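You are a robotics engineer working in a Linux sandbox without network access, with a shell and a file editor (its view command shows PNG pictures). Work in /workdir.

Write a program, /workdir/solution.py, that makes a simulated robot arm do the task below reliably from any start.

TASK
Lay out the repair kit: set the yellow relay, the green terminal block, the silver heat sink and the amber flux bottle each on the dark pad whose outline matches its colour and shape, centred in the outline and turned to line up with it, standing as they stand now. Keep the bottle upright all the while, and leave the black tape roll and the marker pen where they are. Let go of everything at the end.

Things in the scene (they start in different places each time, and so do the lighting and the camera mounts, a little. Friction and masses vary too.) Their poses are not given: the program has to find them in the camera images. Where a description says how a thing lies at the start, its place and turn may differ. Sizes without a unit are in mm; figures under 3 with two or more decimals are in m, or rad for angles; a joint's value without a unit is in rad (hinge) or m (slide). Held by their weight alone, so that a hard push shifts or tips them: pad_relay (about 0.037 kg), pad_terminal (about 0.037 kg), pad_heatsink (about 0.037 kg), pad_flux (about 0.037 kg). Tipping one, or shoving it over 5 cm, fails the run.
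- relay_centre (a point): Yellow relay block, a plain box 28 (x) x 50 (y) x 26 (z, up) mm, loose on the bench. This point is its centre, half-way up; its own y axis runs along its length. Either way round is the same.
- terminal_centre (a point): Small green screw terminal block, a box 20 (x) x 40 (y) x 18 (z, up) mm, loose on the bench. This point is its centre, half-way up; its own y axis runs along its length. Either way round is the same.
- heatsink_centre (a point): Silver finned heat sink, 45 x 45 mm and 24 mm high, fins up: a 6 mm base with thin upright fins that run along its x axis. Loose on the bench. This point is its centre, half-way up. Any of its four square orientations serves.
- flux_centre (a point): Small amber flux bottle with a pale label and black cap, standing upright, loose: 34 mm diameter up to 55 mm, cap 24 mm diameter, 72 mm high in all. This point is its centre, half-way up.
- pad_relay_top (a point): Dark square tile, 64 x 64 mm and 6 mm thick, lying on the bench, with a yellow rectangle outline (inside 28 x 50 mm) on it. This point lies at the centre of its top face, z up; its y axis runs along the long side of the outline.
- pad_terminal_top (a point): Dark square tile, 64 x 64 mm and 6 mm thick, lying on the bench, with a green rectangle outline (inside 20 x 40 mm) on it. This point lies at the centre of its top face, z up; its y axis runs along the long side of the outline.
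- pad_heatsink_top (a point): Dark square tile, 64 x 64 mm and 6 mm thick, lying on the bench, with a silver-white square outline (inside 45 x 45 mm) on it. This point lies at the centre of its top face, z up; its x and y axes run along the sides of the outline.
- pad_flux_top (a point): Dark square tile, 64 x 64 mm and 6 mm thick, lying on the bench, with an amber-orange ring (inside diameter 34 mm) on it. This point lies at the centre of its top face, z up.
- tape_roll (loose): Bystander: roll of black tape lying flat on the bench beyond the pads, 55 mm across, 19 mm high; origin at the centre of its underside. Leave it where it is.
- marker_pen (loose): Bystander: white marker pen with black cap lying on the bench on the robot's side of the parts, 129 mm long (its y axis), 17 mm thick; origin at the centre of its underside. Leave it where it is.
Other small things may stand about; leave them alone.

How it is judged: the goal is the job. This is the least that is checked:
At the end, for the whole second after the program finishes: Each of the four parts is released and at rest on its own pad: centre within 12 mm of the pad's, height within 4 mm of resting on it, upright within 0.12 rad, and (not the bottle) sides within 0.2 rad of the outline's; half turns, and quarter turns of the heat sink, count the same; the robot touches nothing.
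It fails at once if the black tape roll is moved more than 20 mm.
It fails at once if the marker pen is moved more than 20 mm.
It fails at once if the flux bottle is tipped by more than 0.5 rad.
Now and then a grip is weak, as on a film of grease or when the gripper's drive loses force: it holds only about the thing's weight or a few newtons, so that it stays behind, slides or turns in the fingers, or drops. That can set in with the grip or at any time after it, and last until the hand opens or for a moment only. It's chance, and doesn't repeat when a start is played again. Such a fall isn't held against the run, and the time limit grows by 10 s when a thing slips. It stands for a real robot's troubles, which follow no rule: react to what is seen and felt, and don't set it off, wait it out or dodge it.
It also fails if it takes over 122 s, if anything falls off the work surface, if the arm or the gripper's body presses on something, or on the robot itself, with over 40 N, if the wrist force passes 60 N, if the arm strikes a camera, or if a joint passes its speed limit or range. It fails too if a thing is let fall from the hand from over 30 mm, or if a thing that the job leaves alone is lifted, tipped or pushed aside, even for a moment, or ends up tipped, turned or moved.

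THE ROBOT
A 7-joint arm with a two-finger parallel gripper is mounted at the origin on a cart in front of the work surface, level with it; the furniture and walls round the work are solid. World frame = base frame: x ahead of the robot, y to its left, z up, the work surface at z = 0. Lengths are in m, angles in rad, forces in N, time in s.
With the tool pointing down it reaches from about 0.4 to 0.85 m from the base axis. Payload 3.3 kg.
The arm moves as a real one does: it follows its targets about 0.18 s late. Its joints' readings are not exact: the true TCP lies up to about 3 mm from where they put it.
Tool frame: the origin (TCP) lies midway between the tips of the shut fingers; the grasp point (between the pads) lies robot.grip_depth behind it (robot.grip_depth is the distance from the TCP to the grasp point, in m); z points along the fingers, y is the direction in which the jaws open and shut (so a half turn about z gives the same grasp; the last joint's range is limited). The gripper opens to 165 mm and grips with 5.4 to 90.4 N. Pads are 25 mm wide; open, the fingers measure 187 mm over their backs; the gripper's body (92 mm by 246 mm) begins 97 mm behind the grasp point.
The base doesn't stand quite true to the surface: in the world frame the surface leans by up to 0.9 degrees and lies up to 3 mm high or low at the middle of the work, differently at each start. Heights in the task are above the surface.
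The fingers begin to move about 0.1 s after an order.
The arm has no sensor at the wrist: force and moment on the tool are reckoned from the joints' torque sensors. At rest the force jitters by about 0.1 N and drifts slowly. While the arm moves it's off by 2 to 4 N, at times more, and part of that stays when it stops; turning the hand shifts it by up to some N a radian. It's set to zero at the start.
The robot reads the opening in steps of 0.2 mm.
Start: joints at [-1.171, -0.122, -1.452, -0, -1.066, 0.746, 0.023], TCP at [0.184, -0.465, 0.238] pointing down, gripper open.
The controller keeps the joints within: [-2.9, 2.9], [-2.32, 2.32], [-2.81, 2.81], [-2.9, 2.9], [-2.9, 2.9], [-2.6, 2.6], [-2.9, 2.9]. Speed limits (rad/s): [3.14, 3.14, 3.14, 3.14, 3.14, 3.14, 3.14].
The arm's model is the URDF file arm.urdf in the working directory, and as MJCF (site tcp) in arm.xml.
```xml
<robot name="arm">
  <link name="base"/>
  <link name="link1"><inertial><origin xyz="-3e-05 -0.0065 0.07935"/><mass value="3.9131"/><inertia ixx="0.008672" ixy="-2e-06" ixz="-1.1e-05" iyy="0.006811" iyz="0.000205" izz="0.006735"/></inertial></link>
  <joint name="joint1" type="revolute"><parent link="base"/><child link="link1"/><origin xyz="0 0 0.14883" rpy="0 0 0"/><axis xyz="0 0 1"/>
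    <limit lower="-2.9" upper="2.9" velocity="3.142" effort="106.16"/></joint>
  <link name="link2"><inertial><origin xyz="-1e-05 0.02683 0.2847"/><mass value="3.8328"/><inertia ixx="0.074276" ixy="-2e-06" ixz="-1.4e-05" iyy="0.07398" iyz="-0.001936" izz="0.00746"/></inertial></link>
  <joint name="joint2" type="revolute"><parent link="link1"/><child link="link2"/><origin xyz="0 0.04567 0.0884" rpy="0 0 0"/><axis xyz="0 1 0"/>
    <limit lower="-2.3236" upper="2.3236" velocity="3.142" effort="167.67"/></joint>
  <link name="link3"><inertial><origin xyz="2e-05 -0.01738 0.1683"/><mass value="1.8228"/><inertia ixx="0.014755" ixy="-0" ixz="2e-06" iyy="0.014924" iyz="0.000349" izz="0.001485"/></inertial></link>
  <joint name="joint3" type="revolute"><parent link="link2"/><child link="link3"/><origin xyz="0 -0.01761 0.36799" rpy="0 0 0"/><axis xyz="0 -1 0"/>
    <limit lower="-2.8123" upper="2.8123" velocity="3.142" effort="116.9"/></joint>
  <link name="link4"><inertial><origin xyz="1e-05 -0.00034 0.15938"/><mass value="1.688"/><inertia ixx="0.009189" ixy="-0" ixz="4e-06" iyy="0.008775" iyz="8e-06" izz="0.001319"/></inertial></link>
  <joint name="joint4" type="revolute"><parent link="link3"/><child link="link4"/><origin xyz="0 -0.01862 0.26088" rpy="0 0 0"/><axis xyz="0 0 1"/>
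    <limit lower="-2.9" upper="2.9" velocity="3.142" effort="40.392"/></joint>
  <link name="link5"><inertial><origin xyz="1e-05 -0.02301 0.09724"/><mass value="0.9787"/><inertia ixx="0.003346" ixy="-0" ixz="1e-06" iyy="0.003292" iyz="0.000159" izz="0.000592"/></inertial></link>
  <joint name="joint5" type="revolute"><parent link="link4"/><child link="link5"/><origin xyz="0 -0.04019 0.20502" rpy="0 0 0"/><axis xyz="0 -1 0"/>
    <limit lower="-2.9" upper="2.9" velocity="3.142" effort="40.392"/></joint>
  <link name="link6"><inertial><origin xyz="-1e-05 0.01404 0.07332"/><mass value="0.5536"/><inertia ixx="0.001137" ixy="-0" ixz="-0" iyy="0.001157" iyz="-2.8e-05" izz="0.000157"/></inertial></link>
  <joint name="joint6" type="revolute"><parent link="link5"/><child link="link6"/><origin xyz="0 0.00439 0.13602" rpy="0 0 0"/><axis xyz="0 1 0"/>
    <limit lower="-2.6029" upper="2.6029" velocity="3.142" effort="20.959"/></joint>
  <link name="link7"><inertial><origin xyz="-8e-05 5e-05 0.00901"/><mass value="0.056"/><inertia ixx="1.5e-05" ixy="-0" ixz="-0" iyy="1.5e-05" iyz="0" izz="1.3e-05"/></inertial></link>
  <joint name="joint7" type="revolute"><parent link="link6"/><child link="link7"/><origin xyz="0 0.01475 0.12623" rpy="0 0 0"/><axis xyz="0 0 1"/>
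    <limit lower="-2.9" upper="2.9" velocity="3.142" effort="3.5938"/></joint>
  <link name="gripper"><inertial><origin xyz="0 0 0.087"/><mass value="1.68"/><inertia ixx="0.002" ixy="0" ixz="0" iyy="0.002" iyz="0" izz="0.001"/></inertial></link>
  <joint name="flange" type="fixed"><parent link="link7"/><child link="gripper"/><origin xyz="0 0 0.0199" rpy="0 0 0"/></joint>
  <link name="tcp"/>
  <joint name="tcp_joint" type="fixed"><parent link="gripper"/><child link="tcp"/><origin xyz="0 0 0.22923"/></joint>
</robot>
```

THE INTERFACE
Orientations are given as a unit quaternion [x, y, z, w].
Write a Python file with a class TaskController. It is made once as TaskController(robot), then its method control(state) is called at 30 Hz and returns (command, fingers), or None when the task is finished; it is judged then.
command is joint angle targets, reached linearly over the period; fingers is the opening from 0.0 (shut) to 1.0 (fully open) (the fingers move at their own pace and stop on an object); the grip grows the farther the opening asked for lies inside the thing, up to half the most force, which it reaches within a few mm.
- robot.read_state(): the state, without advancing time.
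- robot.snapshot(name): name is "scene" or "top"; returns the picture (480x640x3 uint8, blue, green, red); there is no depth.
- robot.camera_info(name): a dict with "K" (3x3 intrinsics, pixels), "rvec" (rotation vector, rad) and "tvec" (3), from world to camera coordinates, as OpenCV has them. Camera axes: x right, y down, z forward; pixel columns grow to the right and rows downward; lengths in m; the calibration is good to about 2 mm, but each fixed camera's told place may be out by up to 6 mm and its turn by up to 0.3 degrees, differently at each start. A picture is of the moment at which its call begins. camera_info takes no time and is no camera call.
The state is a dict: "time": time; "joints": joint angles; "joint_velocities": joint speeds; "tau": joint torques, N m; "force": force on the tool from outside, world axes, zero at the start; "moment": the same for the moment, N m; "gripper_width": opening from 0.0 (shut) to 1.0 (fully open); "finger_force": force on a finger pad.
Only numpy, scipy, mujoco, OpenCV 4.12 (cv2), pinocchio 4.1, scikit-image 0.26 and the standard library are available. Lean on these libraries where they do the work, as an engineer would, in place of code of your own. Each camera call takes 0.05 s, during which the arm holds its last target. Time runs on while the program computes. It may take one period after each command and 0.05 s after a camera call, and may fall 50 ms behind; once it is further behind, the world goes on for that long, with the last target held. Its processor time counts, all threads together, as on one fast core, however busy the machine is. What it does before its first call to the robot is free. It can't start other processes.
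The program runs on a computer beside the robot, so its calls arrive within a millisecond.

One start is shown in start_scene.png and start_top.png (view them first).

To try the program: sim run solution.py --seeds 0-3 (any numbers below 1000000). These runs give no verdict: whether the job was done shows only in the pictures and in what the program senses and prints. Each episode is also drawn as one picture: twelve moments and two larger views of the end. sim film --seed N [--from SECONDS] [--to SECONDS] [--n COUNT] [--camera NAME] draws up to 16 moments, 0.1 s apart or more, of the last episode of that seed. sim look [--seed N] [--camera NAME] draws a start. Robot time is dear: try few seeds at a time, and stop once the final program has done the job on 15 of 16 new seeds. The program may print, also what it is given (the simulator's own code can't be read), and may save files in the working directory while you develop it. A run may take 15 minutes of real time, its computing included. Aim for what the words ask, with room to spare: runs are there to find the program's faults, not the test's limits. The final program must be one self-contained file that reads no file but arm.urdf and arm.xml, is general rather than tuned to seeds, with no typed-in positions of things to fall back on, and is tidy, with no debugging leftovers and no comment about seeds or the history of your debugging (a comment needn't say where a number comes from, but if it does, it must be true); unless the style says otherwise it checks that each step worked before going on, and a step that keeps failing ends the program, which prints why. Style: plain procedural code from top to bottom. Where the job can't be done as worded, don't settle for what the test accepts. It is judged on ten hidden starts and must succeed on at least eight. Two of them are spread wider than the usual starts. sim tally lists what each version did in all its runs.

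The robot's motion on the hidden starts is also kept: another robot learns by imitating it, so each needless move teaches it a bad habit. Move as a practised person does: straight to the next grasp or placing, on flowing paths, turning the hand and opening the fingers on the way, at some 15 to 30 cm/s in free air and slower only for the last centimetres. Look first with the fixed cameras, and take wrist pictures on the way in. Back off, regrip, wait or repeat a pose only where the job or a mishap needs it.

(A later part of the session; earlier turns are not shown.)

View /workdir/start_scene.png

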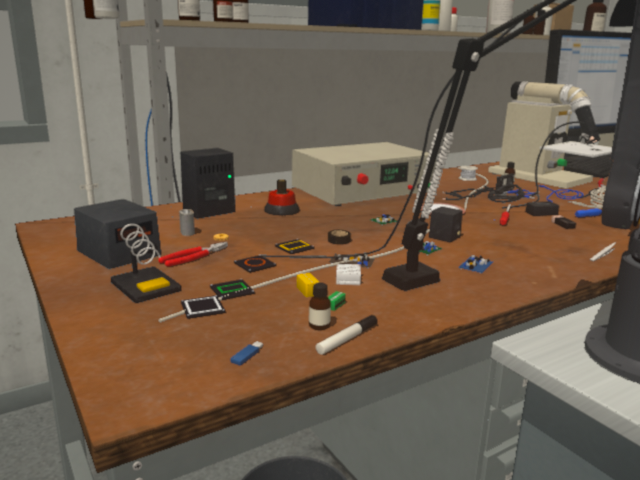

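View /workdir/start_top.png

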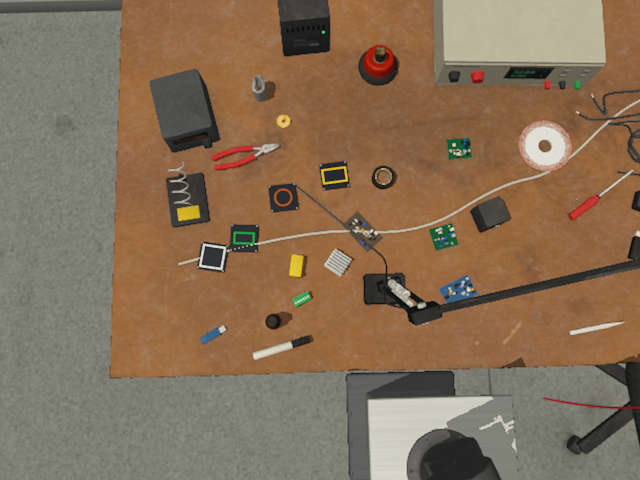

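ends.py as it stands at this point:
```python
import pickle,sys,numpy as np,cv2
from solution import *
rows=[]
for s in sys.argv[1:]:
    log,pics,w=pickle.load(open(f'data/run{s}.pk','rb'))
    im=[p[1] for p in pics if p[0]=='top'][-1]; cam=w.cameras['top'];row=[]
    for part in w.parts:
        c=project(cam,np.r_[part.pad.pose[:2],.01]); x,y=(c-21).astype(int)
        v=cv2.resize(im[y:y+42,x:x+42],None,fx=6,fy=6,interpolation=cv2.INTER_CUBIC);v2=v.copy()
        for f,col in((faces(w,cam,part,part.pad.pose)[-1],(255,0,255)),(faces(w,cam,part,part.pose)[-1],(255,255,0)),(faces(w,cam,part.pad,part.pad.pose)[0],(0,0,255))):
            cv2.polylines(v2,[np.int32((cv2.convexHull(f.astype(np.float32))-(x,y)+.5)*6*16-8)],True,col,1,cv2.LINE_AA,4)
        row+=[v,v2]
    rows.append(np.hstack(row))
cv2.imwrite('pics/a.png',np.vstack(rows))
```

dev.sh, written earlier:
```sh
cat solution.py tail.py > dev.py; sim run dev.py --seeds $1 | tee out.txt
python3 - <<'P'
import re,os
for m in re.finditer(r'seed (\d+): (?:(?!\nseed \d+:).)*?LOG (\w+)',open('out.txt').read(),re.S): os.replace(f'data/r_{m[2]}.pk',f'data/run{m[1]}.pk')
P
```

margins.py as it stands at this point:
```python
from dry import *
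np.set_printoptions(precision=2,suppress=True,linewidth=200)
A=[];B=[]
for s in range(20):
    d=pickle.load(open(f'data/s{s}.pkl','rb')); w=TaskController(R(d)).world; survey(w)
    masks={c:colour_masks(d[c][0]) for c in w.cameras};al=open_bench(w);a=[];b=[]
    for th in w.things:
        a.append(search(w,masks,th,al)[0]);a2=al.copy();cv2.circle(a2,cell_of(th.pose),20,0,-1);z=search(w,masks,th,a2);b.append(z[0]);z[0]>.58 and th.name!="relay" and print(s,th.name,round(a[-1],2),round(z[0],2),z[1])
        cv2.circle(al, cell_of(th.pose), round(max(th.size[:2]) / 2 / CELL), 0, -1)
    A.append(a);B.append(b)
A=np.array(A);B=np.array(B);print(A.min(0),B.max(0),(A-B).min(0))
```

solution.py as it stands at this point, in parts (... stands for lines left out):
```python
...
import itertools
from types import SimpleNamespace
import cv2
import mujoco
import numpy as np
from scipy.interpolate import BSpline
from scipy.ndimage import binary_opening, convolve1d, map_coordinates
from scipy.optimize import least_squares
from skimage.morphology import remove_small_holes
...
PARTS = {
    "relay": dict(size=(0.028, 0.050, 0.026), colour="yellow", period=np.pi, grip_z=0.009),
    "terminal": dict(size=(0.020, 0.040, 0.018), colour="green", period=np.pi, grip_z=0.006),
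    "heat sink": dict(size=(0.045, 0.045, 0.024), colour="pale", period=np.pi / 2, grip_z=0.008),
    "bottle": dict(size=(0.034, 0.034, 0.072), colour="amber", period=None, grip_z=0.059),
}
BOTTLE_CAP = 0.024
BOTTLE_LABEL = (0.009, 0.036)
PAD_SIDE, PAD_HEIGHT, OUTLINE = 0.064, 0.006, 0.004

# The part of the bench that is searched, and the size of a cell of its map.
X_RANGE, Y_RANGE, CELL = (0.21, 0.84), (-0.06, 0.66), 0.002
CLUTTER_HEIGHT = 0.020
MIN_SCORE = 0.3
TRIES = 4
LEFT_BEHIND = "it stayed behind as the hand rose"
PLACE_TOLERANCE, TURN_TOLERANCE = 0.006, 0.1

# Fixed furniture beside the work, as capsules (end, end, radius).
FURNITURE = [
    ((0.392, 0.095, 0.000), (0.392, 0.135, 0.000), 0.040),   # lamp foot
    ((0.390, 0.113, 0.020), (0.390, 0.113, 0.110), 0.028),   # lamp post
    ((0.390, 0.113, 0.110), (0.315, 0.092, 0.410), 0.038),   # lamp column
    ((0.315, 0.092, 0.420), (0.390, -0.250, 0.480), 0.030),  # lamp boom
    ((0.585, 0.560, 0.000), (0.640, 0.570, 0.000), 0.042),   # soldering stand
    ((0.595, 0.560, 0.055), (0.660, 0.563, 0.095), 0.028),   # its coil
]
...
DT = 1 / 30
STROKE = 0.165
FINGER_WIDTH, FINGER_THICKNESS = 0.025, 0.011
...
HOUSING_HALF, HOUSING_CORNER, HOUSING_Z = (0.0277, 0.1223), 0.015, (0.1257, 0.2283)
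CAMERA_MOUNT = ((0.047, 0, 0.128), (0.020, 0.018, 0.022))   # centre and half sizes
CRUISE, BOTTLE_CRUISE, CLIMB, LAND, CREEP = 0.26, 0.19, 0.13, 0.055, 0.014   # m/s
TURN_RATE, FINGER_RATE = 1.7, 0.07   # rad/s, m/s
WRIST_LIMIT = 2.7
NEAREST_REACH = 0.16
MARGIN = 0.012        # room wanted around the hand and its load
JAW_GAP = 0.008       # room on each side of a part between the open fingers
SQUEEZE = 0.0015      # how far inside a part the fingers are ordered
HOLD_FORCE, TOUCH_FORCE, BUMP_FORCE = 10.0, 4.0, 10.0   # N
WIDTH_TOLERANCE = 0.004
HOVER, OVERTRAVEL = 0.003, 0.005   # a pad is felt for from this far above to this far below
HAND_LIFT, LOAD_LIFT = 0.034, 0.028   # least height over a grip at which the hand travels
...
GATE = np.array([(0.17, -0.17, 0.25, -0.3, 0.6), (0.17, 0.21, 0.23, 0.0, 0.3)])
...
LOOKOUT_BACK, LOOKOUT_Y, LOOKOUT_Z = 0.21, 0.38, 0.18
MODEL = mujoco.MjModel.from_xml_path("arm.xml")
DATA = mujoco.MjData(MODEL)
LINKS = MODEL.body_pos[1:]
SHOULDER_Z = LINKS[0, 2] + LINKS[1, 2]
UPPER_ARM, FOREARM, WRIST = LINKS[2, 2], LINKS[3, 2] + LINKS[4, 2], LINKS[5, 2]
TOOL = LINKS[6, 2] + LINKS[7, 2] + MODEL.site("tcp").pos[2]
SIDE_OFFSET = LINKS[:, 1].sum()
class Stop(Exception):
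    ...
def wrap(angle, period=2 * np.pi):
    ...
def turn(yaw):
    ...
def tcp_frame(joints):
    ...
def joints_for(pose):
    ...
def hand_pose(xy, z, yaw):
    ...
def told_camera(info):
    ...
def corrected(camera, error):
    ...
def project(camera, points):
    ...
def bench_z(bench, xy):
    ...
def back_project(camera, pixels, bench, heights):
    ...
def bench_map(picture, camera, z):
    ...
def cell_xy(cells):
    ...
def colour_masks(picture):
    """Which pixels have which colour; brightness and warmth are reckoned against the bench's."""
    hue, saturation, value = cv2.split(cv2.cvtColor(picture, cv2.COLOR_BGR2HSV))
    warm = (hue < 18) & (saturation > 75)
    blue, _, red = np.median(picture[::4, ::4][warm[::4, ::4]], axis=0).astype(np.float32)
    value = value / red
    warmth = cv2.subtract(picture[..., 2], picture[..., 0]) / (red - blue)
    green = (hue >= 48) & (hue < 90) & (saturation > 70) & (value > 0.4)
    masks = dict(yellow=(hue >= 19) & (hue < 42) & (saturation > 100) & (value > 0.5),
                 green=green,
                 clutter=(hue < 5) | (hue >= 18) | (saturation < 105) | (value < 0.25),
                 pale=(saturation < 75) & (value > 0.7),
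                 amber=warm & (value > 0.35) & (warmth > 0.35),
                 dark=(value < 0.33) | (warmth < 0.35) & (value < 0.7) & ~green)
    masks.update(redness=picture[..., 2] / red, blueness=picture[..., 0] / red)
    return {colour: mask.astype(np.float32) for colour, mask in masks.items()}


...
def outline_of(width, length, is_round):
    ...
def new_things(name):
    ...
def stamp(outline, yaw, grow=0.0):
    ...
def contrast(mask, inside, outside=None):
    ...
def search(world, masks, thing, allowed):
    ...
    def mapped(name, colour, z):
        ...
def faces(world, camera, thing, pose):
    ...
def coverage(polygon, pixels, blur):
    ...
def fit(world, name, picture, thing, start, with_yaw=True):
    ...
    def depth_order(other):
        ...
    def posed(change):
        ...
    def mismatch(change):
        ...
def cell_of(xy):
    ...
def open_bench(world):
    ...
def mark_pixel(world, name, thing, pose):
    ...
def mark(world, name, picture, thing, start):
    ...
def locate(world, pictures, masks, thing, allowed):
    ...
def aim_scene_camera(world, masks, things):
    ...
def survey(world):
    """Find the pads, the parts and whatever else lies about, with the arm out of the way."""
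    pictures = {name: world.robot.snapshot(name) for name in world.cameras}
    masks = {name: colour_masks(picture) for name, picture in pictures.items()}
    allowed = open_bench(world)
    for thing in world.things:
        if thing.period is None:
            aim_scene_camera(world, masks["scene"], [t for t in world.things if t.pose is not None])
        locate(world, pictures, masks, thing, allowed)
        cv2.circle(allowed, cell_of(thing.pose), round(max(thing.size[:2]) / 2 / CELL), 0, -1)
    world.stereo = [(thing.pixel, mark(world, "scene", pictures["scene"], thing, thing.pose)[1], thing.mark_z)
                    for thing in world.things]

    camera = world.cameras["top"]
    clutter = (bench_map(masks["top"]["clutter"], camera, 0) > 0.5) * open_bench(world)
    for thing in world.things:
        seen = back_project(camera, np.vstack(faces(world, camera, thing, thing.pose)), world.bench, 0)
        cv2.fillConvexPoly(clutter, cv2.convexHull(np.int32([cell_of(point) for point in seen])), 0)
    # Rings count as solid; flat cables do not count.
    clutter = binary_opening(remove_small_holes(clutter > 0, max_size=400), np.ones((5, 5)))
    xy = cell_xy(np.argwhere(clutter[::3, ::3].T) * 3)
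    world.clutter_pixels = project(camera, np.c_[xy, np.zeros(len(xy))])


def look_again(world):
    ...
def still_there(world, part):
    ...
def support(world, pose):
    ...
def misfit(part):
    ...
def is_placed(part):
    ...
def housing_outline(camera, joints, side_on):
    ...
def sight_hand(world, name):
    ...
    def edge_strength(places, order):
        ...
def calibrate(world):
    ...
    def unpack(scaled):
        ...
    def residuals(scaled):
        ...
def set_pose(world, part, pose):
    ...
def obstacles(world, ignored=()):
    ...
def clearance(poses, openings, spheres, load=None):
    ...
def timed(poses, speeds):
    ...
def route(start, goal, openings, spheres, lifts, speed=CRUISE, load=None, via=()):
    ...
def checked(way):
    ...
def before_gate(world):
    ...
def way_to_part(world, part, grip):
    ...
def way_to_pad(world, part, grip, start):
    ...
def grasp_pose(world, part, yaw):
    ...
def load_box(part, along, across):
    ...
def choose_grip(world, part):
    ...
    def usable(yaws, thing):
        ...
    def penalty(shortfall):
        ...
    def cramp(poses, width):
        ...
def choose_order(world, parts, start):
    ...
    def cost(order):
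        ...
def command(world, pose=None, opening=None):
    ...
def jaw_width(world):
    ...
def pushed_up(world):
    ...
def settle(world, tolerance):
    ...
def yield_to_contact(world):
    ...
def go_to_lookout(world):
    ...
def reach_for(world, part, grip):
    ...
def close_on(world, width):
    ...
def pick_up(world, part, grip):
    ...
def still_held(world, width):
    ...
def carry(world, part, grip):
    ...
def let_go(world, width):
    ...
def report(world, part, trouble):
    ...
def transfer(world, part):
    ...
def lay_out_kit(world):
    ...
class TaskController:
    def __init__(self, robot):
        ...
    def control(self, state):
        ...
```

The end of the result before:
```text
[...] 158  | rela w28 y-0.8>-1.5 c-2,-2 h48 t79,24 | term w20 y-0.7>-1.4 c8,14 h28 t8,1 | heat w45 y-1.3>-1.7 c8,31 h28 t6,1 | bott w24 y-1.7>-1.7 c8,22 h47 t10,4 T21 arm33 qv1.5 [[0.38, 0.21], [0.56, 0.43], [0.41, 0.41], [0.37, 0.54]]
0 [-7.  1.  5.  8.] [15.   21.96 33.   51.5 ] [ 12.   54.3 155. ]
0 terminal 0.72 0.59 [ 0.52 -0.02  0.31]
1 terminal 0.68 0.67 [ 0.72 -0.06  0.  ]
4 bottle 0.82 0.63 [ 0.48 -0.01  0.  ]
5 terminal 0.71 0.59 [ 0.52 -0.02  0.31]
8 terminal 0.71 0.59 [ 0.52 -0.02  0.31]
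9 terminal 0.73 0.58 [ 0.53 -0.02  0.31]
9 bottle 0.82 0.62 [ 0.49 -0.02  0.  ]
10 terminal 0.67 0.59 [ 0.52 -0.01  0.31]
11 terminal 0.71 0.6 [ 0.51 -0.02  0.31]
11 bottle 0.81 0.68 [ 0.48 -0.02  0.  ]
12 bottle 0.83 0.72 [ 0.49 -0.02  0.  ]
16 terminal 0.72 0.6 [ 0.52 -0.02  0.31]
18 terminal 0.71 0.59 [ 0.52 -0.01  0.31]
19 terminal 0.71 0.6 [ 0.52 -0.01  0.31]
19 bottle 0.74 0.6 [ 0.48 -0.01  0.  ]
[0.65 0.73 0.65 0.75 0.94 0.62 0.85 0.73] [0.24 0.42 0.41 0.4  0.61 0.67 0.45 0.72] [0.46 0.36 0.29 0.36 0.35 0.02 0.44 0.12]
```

```bash
cd /workdir; python3 - <<'E'
s=open('solution.py').read()
def rep(a,b):
    global s
    assert s.count(a)==1,(s.count(a),a)
    s=s.replace(a,b)
rep("green=green,","green=green * np.minimum(value / 0.85, 1),   # circuit boards are a duller green")
rep("""    for thing in world.things:
        if thing.period is None:
""","""    for thing in world.things:
        if not thing.is_pad:
            allowed[:cell_of((0, PARTS_MIN_Y))[1]] = 0
        if thing.period is None:
""")
rep("CLUTTER_HEIGHT = ","PARTS_MIN_Y = 0.04   # the parts are not looked for beyond the lamp\nCLUTTER_HEIGHT = ")
open('solution.py','w').write(s)
E
sed -i 's/^        a.append(search/        if not th.is_pad: al[:50]=0\n        a.append(search/' margins.py; OMP_NUM_THREADS=1 python3 margins.py; bash dev.sh 2-7; python3 an.py 2 3 4 5 6 7 | cut -c1-175; python3 ends.py 2 3 4 5 6 7
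```

View /workdir/pics/a.png

```text
11 bottle 0.81 0.62 [0.48 0.15 0.  ]
[0.65 0.73 0.65 0.75 0.94 0.62 0.85 0.73] [0.24 0.3  0.41 0.4  0.61 0.18 0.45 0.62] [0.46 0.46 0.29 0.36 0.35 0.49 0.44 0.19]
seed 2: ran (41.05 s, 1.75 s of it while the program computed)
  peaks (forces smoothed over 0.04 s; joint_speed as a share of its limit): {'wrist_N': 10.54, 'joint_speed': 0.59}
  printed:
    33.1 s, bottle: the fingers did not find it
    37.8 s, bottle: the fingers did not find it
    Stopped: the bottle is not on its pad after 4 tries
    LOG 5ba1de bench [-0.7  1.4  3.4] [[42, 41, 41, 47, 57, 40, 42, 44], [106, 76, 77, 67, 127, 70, 77, 77]]
seed 3: ran (23.99 s, 0.76 s of it while the program computed)
  peaks (forces smoothed over 0.04 s; joint_speed as a share of its limit): {'wrist_N': 15.32, 'joint_speed': 0.55}
  printed:
    relay: on its pad, seen 1.5 mm off centre and 0.00 rad out of line
    terminal: on its pad, seen 0.6 mm off centre and 0.00 rad out of line
    heat sink: on its pad, seen 4.4 mm off centre and 0.01 rad out of line
    bottle: on its pad, seen 2.1 mm off centre and 0.00 rad out of line
    LOG e4eb95 bench [-2.9  8.3 -1.5] [[24, 42, 41, 42, 35], [79, 77, 76, 87, 121]]
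seed 4: ran (26.77 s, 0.84 s of it while the program computed)
  peaks (forces smoothed over 0.04 s; joint_speed as a share of its limit): {'wrist_N': 10.69, 'joint_speed': 0.63}
  printed:
    relay: on its pad, seen 1.1 mm off centre and 0.01 rad out of line
    terminal: on its pad, seen 1.8 mm off centre and 0.01 rad out of line
    heat sink: on its pad, seen 4.2 mm off centre and 0.01 rad out of line
    bottle: on its pad, seen 2.7 mm off centre and 0.00 rad out of line
    LOG cead8c bench [ 2.5 -8.1 -2.3] [[50, 45, 28, 48, 69], [125, 109, 71, 101, 138]]
seed 5: ran (40.13 s, 1.26 s of it while the program computed)
  peaks (forces smoothed over 0.04 s; joint_speed as a share of its limit): {'wrist_N': 10.51, 'joint_speed': 0.48}
  printed:
    relay: on its pad, seen 1.6 mm off centre and 0.00 rad out of line
    terminal: on its pad, seen 0.4 mm off centre and 0.00 rad out of line
    heat sink: on its pad, seen 5.5 mm off centre and 0.01 rad out of line
    bottle: on its pad, seen 2.4 mm off centre and 0.00 rad out of line
    LOG eb2221 bench [-0.9 -3.6  5. ] [[49, 64, 41, 41, 44, 42, 37], [122, 116, 81, 51, 87, 68, 75]]
seed 6: ran (26.82 s, 0.79 s of it while the program computed)
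  peaks (forces smoothed over 0.04 s; joint_speed as a share of its limit): {'wrist_N': 9.89, 'joint_speed': 0.48}
  printed:
    22.5 s, heat sink: no touch felt on the pad
    relay: on its pad, seen 1.2 mm off centre and 0.01 rad out of line
    terminal: on its pad, seen 1.0 mm off centre and 0.00 rad out of line
    heat sink: on its pad, seen 5.0 mm off centre and 0.00 rad out of line
    bottle: on its pad, seen 4.4 mm off centre and 0.00 rad out of line
    LOG 542d05 bench [ 1.7 -5.   1.1] [[61, 40, 32, 40, 55], [123, 112, 117, 121, 134]]
seed 7: ran (26.4 s, 0.7 s of it while the program computed)
  peaks (forces smoothed over 0.04 s; joint_speed as a share of its limit): {'wrist_N': 10.72, 'joint_speed': 0.63}
  printed:
    relay: on its pad, seen 0.4 mm off centre and 0.01 rad out of line
    terminal: on its pad, seen 1.0 mm off centre and 0.02 rad out of line
    heat sink: on its pad, seen 1.3 mm off centre and 0.02 rad out of line
    bottle: on its pad, seen 1.0 mm off centre and 0.00 rad out of line
    LOG b72147 bench [1.  4.4 6.2] [[41, 43, 37, 50, 52], [136, 107, 100, 79, 101]]
seed 2 drawn, picture: /workdir/pics/film_29_2.png
seed 3 drawn, picture: /workdir/pics/film_29_3.png
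seed 4 drawn, picture: /workdir/pics/film_29_4.png
seed 5 drawn, picture: /workdir/pics/film_29_5.png
seed 6 drawn, picture: /workdir/pics/film_29_6.png
seed 7 drawn, picture: /workdir/pics/film_29_7.png
6 run
seed 2
  relay     t7.6 w27.7 ff45 yaw 0.7>1.4 grasp err [0.1 0.4 0.1] track [0.9 0.3] tcp-pad [ 1.6 -1.1] part-pad [-1.  -0.7] part-tcp [-2.6  0.4] dz 0.6 Fmax 9 qerr [ 1.3 -1.8  5.
  heat sink t11.8 w42.6 ff42 yaw 1.3>1.4 grasp err [0.3 0.5 0.1] track [1.1 0.4] tcp-pad [ 1.2 -0.8] part-pad [-3.   1.4] part-tcp [-4.1  2.2] dz -0.3 Fmax 10 qerr [ 1.6 -1.4 
  bottle    t16.8 w22.9 ff45 yaw 1.4>1.4 grasp err [0.2 0.  0.1] track [ 0.6 -0.1] tcp-pad [ 1.  -0.9] part-pad [-28.8  -0.7] part-tcp [-29.8   0.2] dz 1.0 Fmax 11 qerr [ 0.  
  terminal  t22.0 w19.7 ff45 yaw 0.3>1.3 grasp err [0.4 0.3 0.2] track [1.2 0.7] tcp-pad [2.4 0.2] part-pad [ 1.5 -0. ] part-tcp [-0.9 -0.2] dz 0.0 Fmax 5 qerr [ 1.6 -1.4  4.2
  bottle    t28.2 w22.9 ff45 yaw 1.3>1.3 grasp err [-0.6  0.9  0.3] track [ 0.1 -0.1] tcp-pad [-0.2 -0.2] part-pad [-28.7  -2.1] part-tcp [-28.6  -1.9] dz 0.5 Fmax 7 qerr [ 0.
   top [ 0.1 -0.2] [-0.3 -0. ] [-0.1 -0.6] [0.  0.4] [ 0.  -0.3] [-0.3 -0.1] [-0.2 -0. ] [-0.3 -0. ]
   scene [-0.  0.] [-0.  -0.1] [0.5 0.2] [0.4 0.4] [ 0.1 -0. ] [ 0.4 -0. ] [-0.  -0.1] [-0.1 -0.1]
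   stereo [0.  0.1] [ 0.2 -0. ] [ 0.3 -0. ] [0.2 0.2] [ 1.  -0.4] [-0.   0.1] [0.8 0.2] [ 1.  -0.2]
   calib steps [ 6.9 -0.3  0.6] [1.4 0.9 0.5] [1.1 0.3 0.1] [ 0.8  0.2 -0. ] [0.9 0.2 0.1] [0.3 0.3 0.3] [0.3 0.3 0.3] [0.2 0.2 0.2] [0.2 0.2 0.2] [0.1 0.1 0.1] [0.1 0.1 0.1] 
seed 3
  terminal  t7.3 w19.5 ff45 yaw 1.4>1.4 grasp err [0.4 0.  0.1] track [0.  0.4] tcp-pad [-0.1 -0.2] part-pad [-0.2 -0.6] part-tcp [-0.1 -0.3] dz 2.5 Fmax 14 qerr [ 0.3 -2.2  6
  relay     t11.1 w27.7 ff45 yaw 2.0>1.6 grasp err [ 0.7 -0.7  0.3] track [-0.7 -1.1] tcp-pad [-0.7 -1.4] part-pad [ 0.3 -1.5] part-tcp [ 1.  -0.1] dz 1.3 Fmax 7 qerr [-1.6 -1
  bottle    t15.3 w22.9 ff45 yaw 1.6>1.6 grasp err [ 0.8 -0.   0. ] track [0.4 0.2] tcp-pad [0.3 0.2] part-pad [1.6 1.4] part-tcp [1.2 1.2] dz 0.3 Fmax 6 qerr [ 0.7 -0.6  4.8 
  heat sink t19.8 w44.3 ff45 yaw 2.1>1.6 grasp err [0.9 0.3 0.5] track [ 0.2 -0.1] tcp-pad [ 0.5 -0.2] part-pad [3.9 2. ] part-tcp [3.4 2.2] dz 1.3 Fmax 7 qerr [ 0.4 -1.6  4.6
   top [-0.2 -0.9] [-0.3  0.6] [-0.3 -0.3] [-0.1 -0. ] [-0.1  0.5]
   scene [-0.2  0.3] [ 0.8 -0. ] [-0.3 -0.1] [0.1 0.1] [ 0.2 -0. ]
   stereo [-0.1  0.4] [-0.1 -0.2] [-0.   0.3] [ 0.1 -0.1] [ 0.2 -0.1] [-0. -0.] [ 0.7 -0.2] [ 0.9 -0.1]
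   calib steps [ 1.1 -5.9  3.2] [-0.9  0.4  2.2] [1.2 0.4 0.4] [0.5 0.2 0.3] [0.5 0.1 0.2] [0.5 0.2 0. ]
seed 4
  relay     t8.2 w27.7 ff45 yaw 0.2>1.4 grasp err [-0.5  0.8  0.2] track [ 0.1 -0.5] tcp-pad [ 0.5 -0.5] part-pad [ 0.9 -0.7] part-tcp [ 0.4 -0.2] dz 0.6 Fmax 7 qerr [-0.5 -1.
  heat sink t12.8 w44.1 ff45 yaw 1.1>1.6 grasp err [0.4 0.1 0.8] track [ 0.2 -0.2] tcp-pad [0.4 0. ] part-pad [2.2 3.5] part-tcp [1.8 3.5] dz 1.0 Fmax 10 qerr [ 0.1 -1.5  4.8 
  bottle    t18.4 w22.9 ff45 yaw 1.6>1.6 grasp err [0.1 0.1 0.1] track [-0.1  0. ] tcp-pad [-0.1 -0.2] part-pad [-2.6 -0.4] part-tcp [-2.5 -0.2] dz -0.7 Fmax 11 qerr [-0.  -0.
  terminal  t23.3 w19.7 ff45 yaw -0.0>1.4 grasp err [0.1 0.1 0.2] track [1.  0.7] tcp-pad [0.9 0.4] part-pad [ 1.3 -1.3] part-tcp [ 0.4 -1.6] dz 0.2 Fmax 14 qerr [ 2.  -1.6  4
   top [-0.1 -0.1] [-0. -0.] [-0.4 -0.3] [-0.5  0.3] [-0. -0.]
   scene [0.  0.2] [0.2 0.1] [-0.4 -0.1] [0.5 0. ] [ 0.1 -0.1]
   stereo [ 0.2 -0.3] [-0.1 -0.1] [0.6 0.2] [ 0.4 -0.3] [ 0.8 -0. ] [-0.4 -0. ] [0.5 1. ] [-0.1  0.6]
   calib steps [-4.3 -0.9 -2.6] [-0.6  0.3  0.5] [-0.5  0.3  0.3] [-0.7 -0.1  0.2] [-0.4 -0.1  0.1] [-0.4 -0.2  0. ]
seed 5
  heat sink t8.4 w42.4 ff41 yaw -0.5>-0.0 grasp err [0.2 0.2 0.1] track [-0.9  0.9] tcp-pad [-1.8  0.4] part-pad [-4.5 -3.1] part-tcp [-2.7 -3.5] dz 1.7 Fmax 8 qerr [ 1.2 -1.4
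  relay     t12.9 w27.7 ff45 yaw 1.4>1.4 grasp err [ 0.2 -0.   0.2] track [ 0.3 -0.6] tcp-pad [ 0.1 -1. ] part-pad [ 0.8 -1.4] part-tcp [ 0.8 -0.5] dz 2.1 Fmax 11 qerr [-0.7 -
  terminal  t16.4 w19.7 ff45 yaw 1.1>1.4 grasp err [-0.1  0.8  1.1] track [1.2 0.3] tcp-pad [1.2 0.2] part-pad [ 0.2 -0.4] part-tcp [-1.  -0.5] dz 1.6 Fmax 8 qerr [ 1.6 -1.5  
  bottle    t21.6 w22.9 ff45 yaw 1.4>1.4 grasp err [0.4 0.8 0.2] track [1.4 0.9] tcp-pad [1.6 0.8] part-pad [1.4 1.9] part-tcp [-0.2  1.1] dz -0.0 Fmax 7 qerr [ 2.  -0.6  4.9 
  heat sink t28.7 w44.3 ff45 yaw 1.5>1.5 grasp err [0.  0.7 0.3] track [-0.3  0.6] tcp-pad [-0.6  0.9] part-pad [-3.1  4.5] part-tcp [-2.5  3.6] dz 0.4 Fmax 11 qerr [ 0.  -1.3
  heat sink t35.9 w44.3 ff45 yaw 1.6>1.5 grasp err [0.  0.6 0.3] track [-0.6  0.1] tcp-pad [-0.8  0.2] part-pad [-3.1  4.5] part-tcp [-2.3  4.3] dz 0.3 Fmax 11 qerr [-0.6 -1.6
   top [-0.2 -0.5] [-0. -0.] [-0.2  0.1] [-0.3 -0.2] [-0.2 -0. ] [0.1 0.6] [0.3 0.5]
   scene [-0.1  0.1] [ 0.1 -0. ] [ 0.2 -0. ] [0.5 0.1] [-0.2 -0.2] [ 0.1 -0.1] [ 0.1 -0.1]
   stereo [-0.1  0.3] [0.1 0. ] [ 0.2 -0.1] [ 0.2 -0.1] [ 0.3 -0.5] [0. 0.] [-0.1  0. ] [0.5 0.1]
   calib steps [ 0.5 -2.2  0.5] [-0.6 -0.5  2. ] [-0.3 -0.2  0.7] [ 0.  -0.1  0.3] [-0.  -0.   0.2] [-0.1 -0.1  0.1] [-0.1 -0.1  0.1] [ 0. -0.  0.] [ 0. -0.  0.] [ 0.1  0.  -0
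seed 6
  bottle    t8.1 w22.9 ff45 yaw 0.0>0.0 grasp err [-0.1  0.1  0.2] track [1.2 1.4] tcp-pad [1.2 1.5] part-pad [3.8 2.2] part-tcp [2.6 0.7] dz 9.1 Fmax 13 qerr [ 0.1 -1.5 10.1 
  relay     t12.6 w27.7 ff45 yaw -1.0>-1.6 grasp err [-0.2  0.5  0.2] track [-1.  -0.4] tcp-pad [-1.  -0.6] part-pad [ 1.1 -0.5] part-tcp [2.1 0.1] dz 0.1 Fmax 10 qerr [ 1.3 -
  terminal  t16.8 w19.7 ff45 yaw -0.9>-1.7 grasp err [ 0.4 -0.1  0.5] track [-0.1  0. ] tcp-pad [-0.3 -0.4] part-pad [-0.9 -0.3] part-tcp [-0.7  0. ] dz 0.3 Fmax 10 qerr [-0.2
  heat sink t22.5 w44.3 ff45 yaw -0.8>-1.4 grasp err [0.3 0.1 0.4] track [-0.7 -0.3] tcp-pad [-1.3 -0.1] part-pad [-4.7 -1.9] part-tcp [-3.3 -1.8] dz -2.0 Fmax 8 qerr [ 0.7 -1
   top [-0.1 -0.2] [-0.1 -0.4] [-0.  -0.1] [ 0.1 -0.1] [-0.2  0.5]
   scene [0.2 0.2] [-0.1  0.1] [-0.2 -0.1] [-0. -0.] [ 0.3 -0. ]
   stereo [ 0.3 -0. ] [-0.  -0.2] [-0.1 -0.2] [-0.   0.2] [ 0.3 -0.4] [-0.2  0.1] [0.5 0.3] [0.5 0.5]
   calib steps [ 1.7 -3.8 -1.9] [-0.5  0.2  1.3] [-0.8 -0.   0.9] [-0.6 -0.1  0.3] [-0.6 -0.   0.2] [-0.3 -0.1  0. ]
seed 7
  heat sink t7.9 w44.4 ff45 yaw -0.5>-0.2 grasp err [0.3 0.4 0.1] track [-1.   1.8] tcp-pad [1.2 2. ] part-pad [-0.9  0.9] part-tcp [-2.1 -1.1] dz 0.7 Fmax 10 qerr [ 2.5 -1.8 
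  relay     t12.7 w27.7 ff45 yaw -1.5>-1.6 grasp err [0.5 0.3 0.4] track [-1.3 -0.4] tcp-pad [-1.  -0.1] part-pad [ 0.4 -0.2] part-tcp [ 1.4 -0.1] dz 0.6 Fmax 10 qerr [ 1.4 -1
  bottle    t16.9 w22.9 ff45 yaw -1.6>-1.6 grasp err [0.5 0.3 0.1] track [-0.1  0.4] tcp-pad [0.5 0.9] part-pad [0.6 0.8] part-tcp [ 0.1 -0. ] dz 0.4 Fmax 11 qerr [-0.1 -0.9  
  terminal  t22.1 w19.7 ff45 yaw -1.0>-1.6 grasp err [0.3 0.5 0.2] track [-1.1 -0.1] tcp-pad [-0.7  0. ] part-pad [-0.6 -0.8] part-tcp [ 0.1 -0.8] dz -0.4 Fmax 7 qerr [ 1.2 -1
   top [-0.2  0.9] [ 0.6 -0.7] [-0.5  0.1] [-0.4  0.2] [0.5 0.3]
   scene [-0.2  0.2] [0.2 0. ] [-1.  -0.5] [0.3 0. ] [ 0.1 -0. ]
   stereo [-0.1  0.2] [-0.2 -0.3] [-0.   0.4] [-0.1  0. ] [-0.   0.1] [-0.2 -0.2] [ 0.2 -0.3] [-0.   0.2]
   calib steps [ 2.9 -1.5 -1.2] [ 1.7 -1.3  0.2] [-0.1 -0.1  0.5] [-0.2 -0.6 -0.1] [ 0.  -0.5 -0.2] [-0.2 -0.1 -0. ]
```

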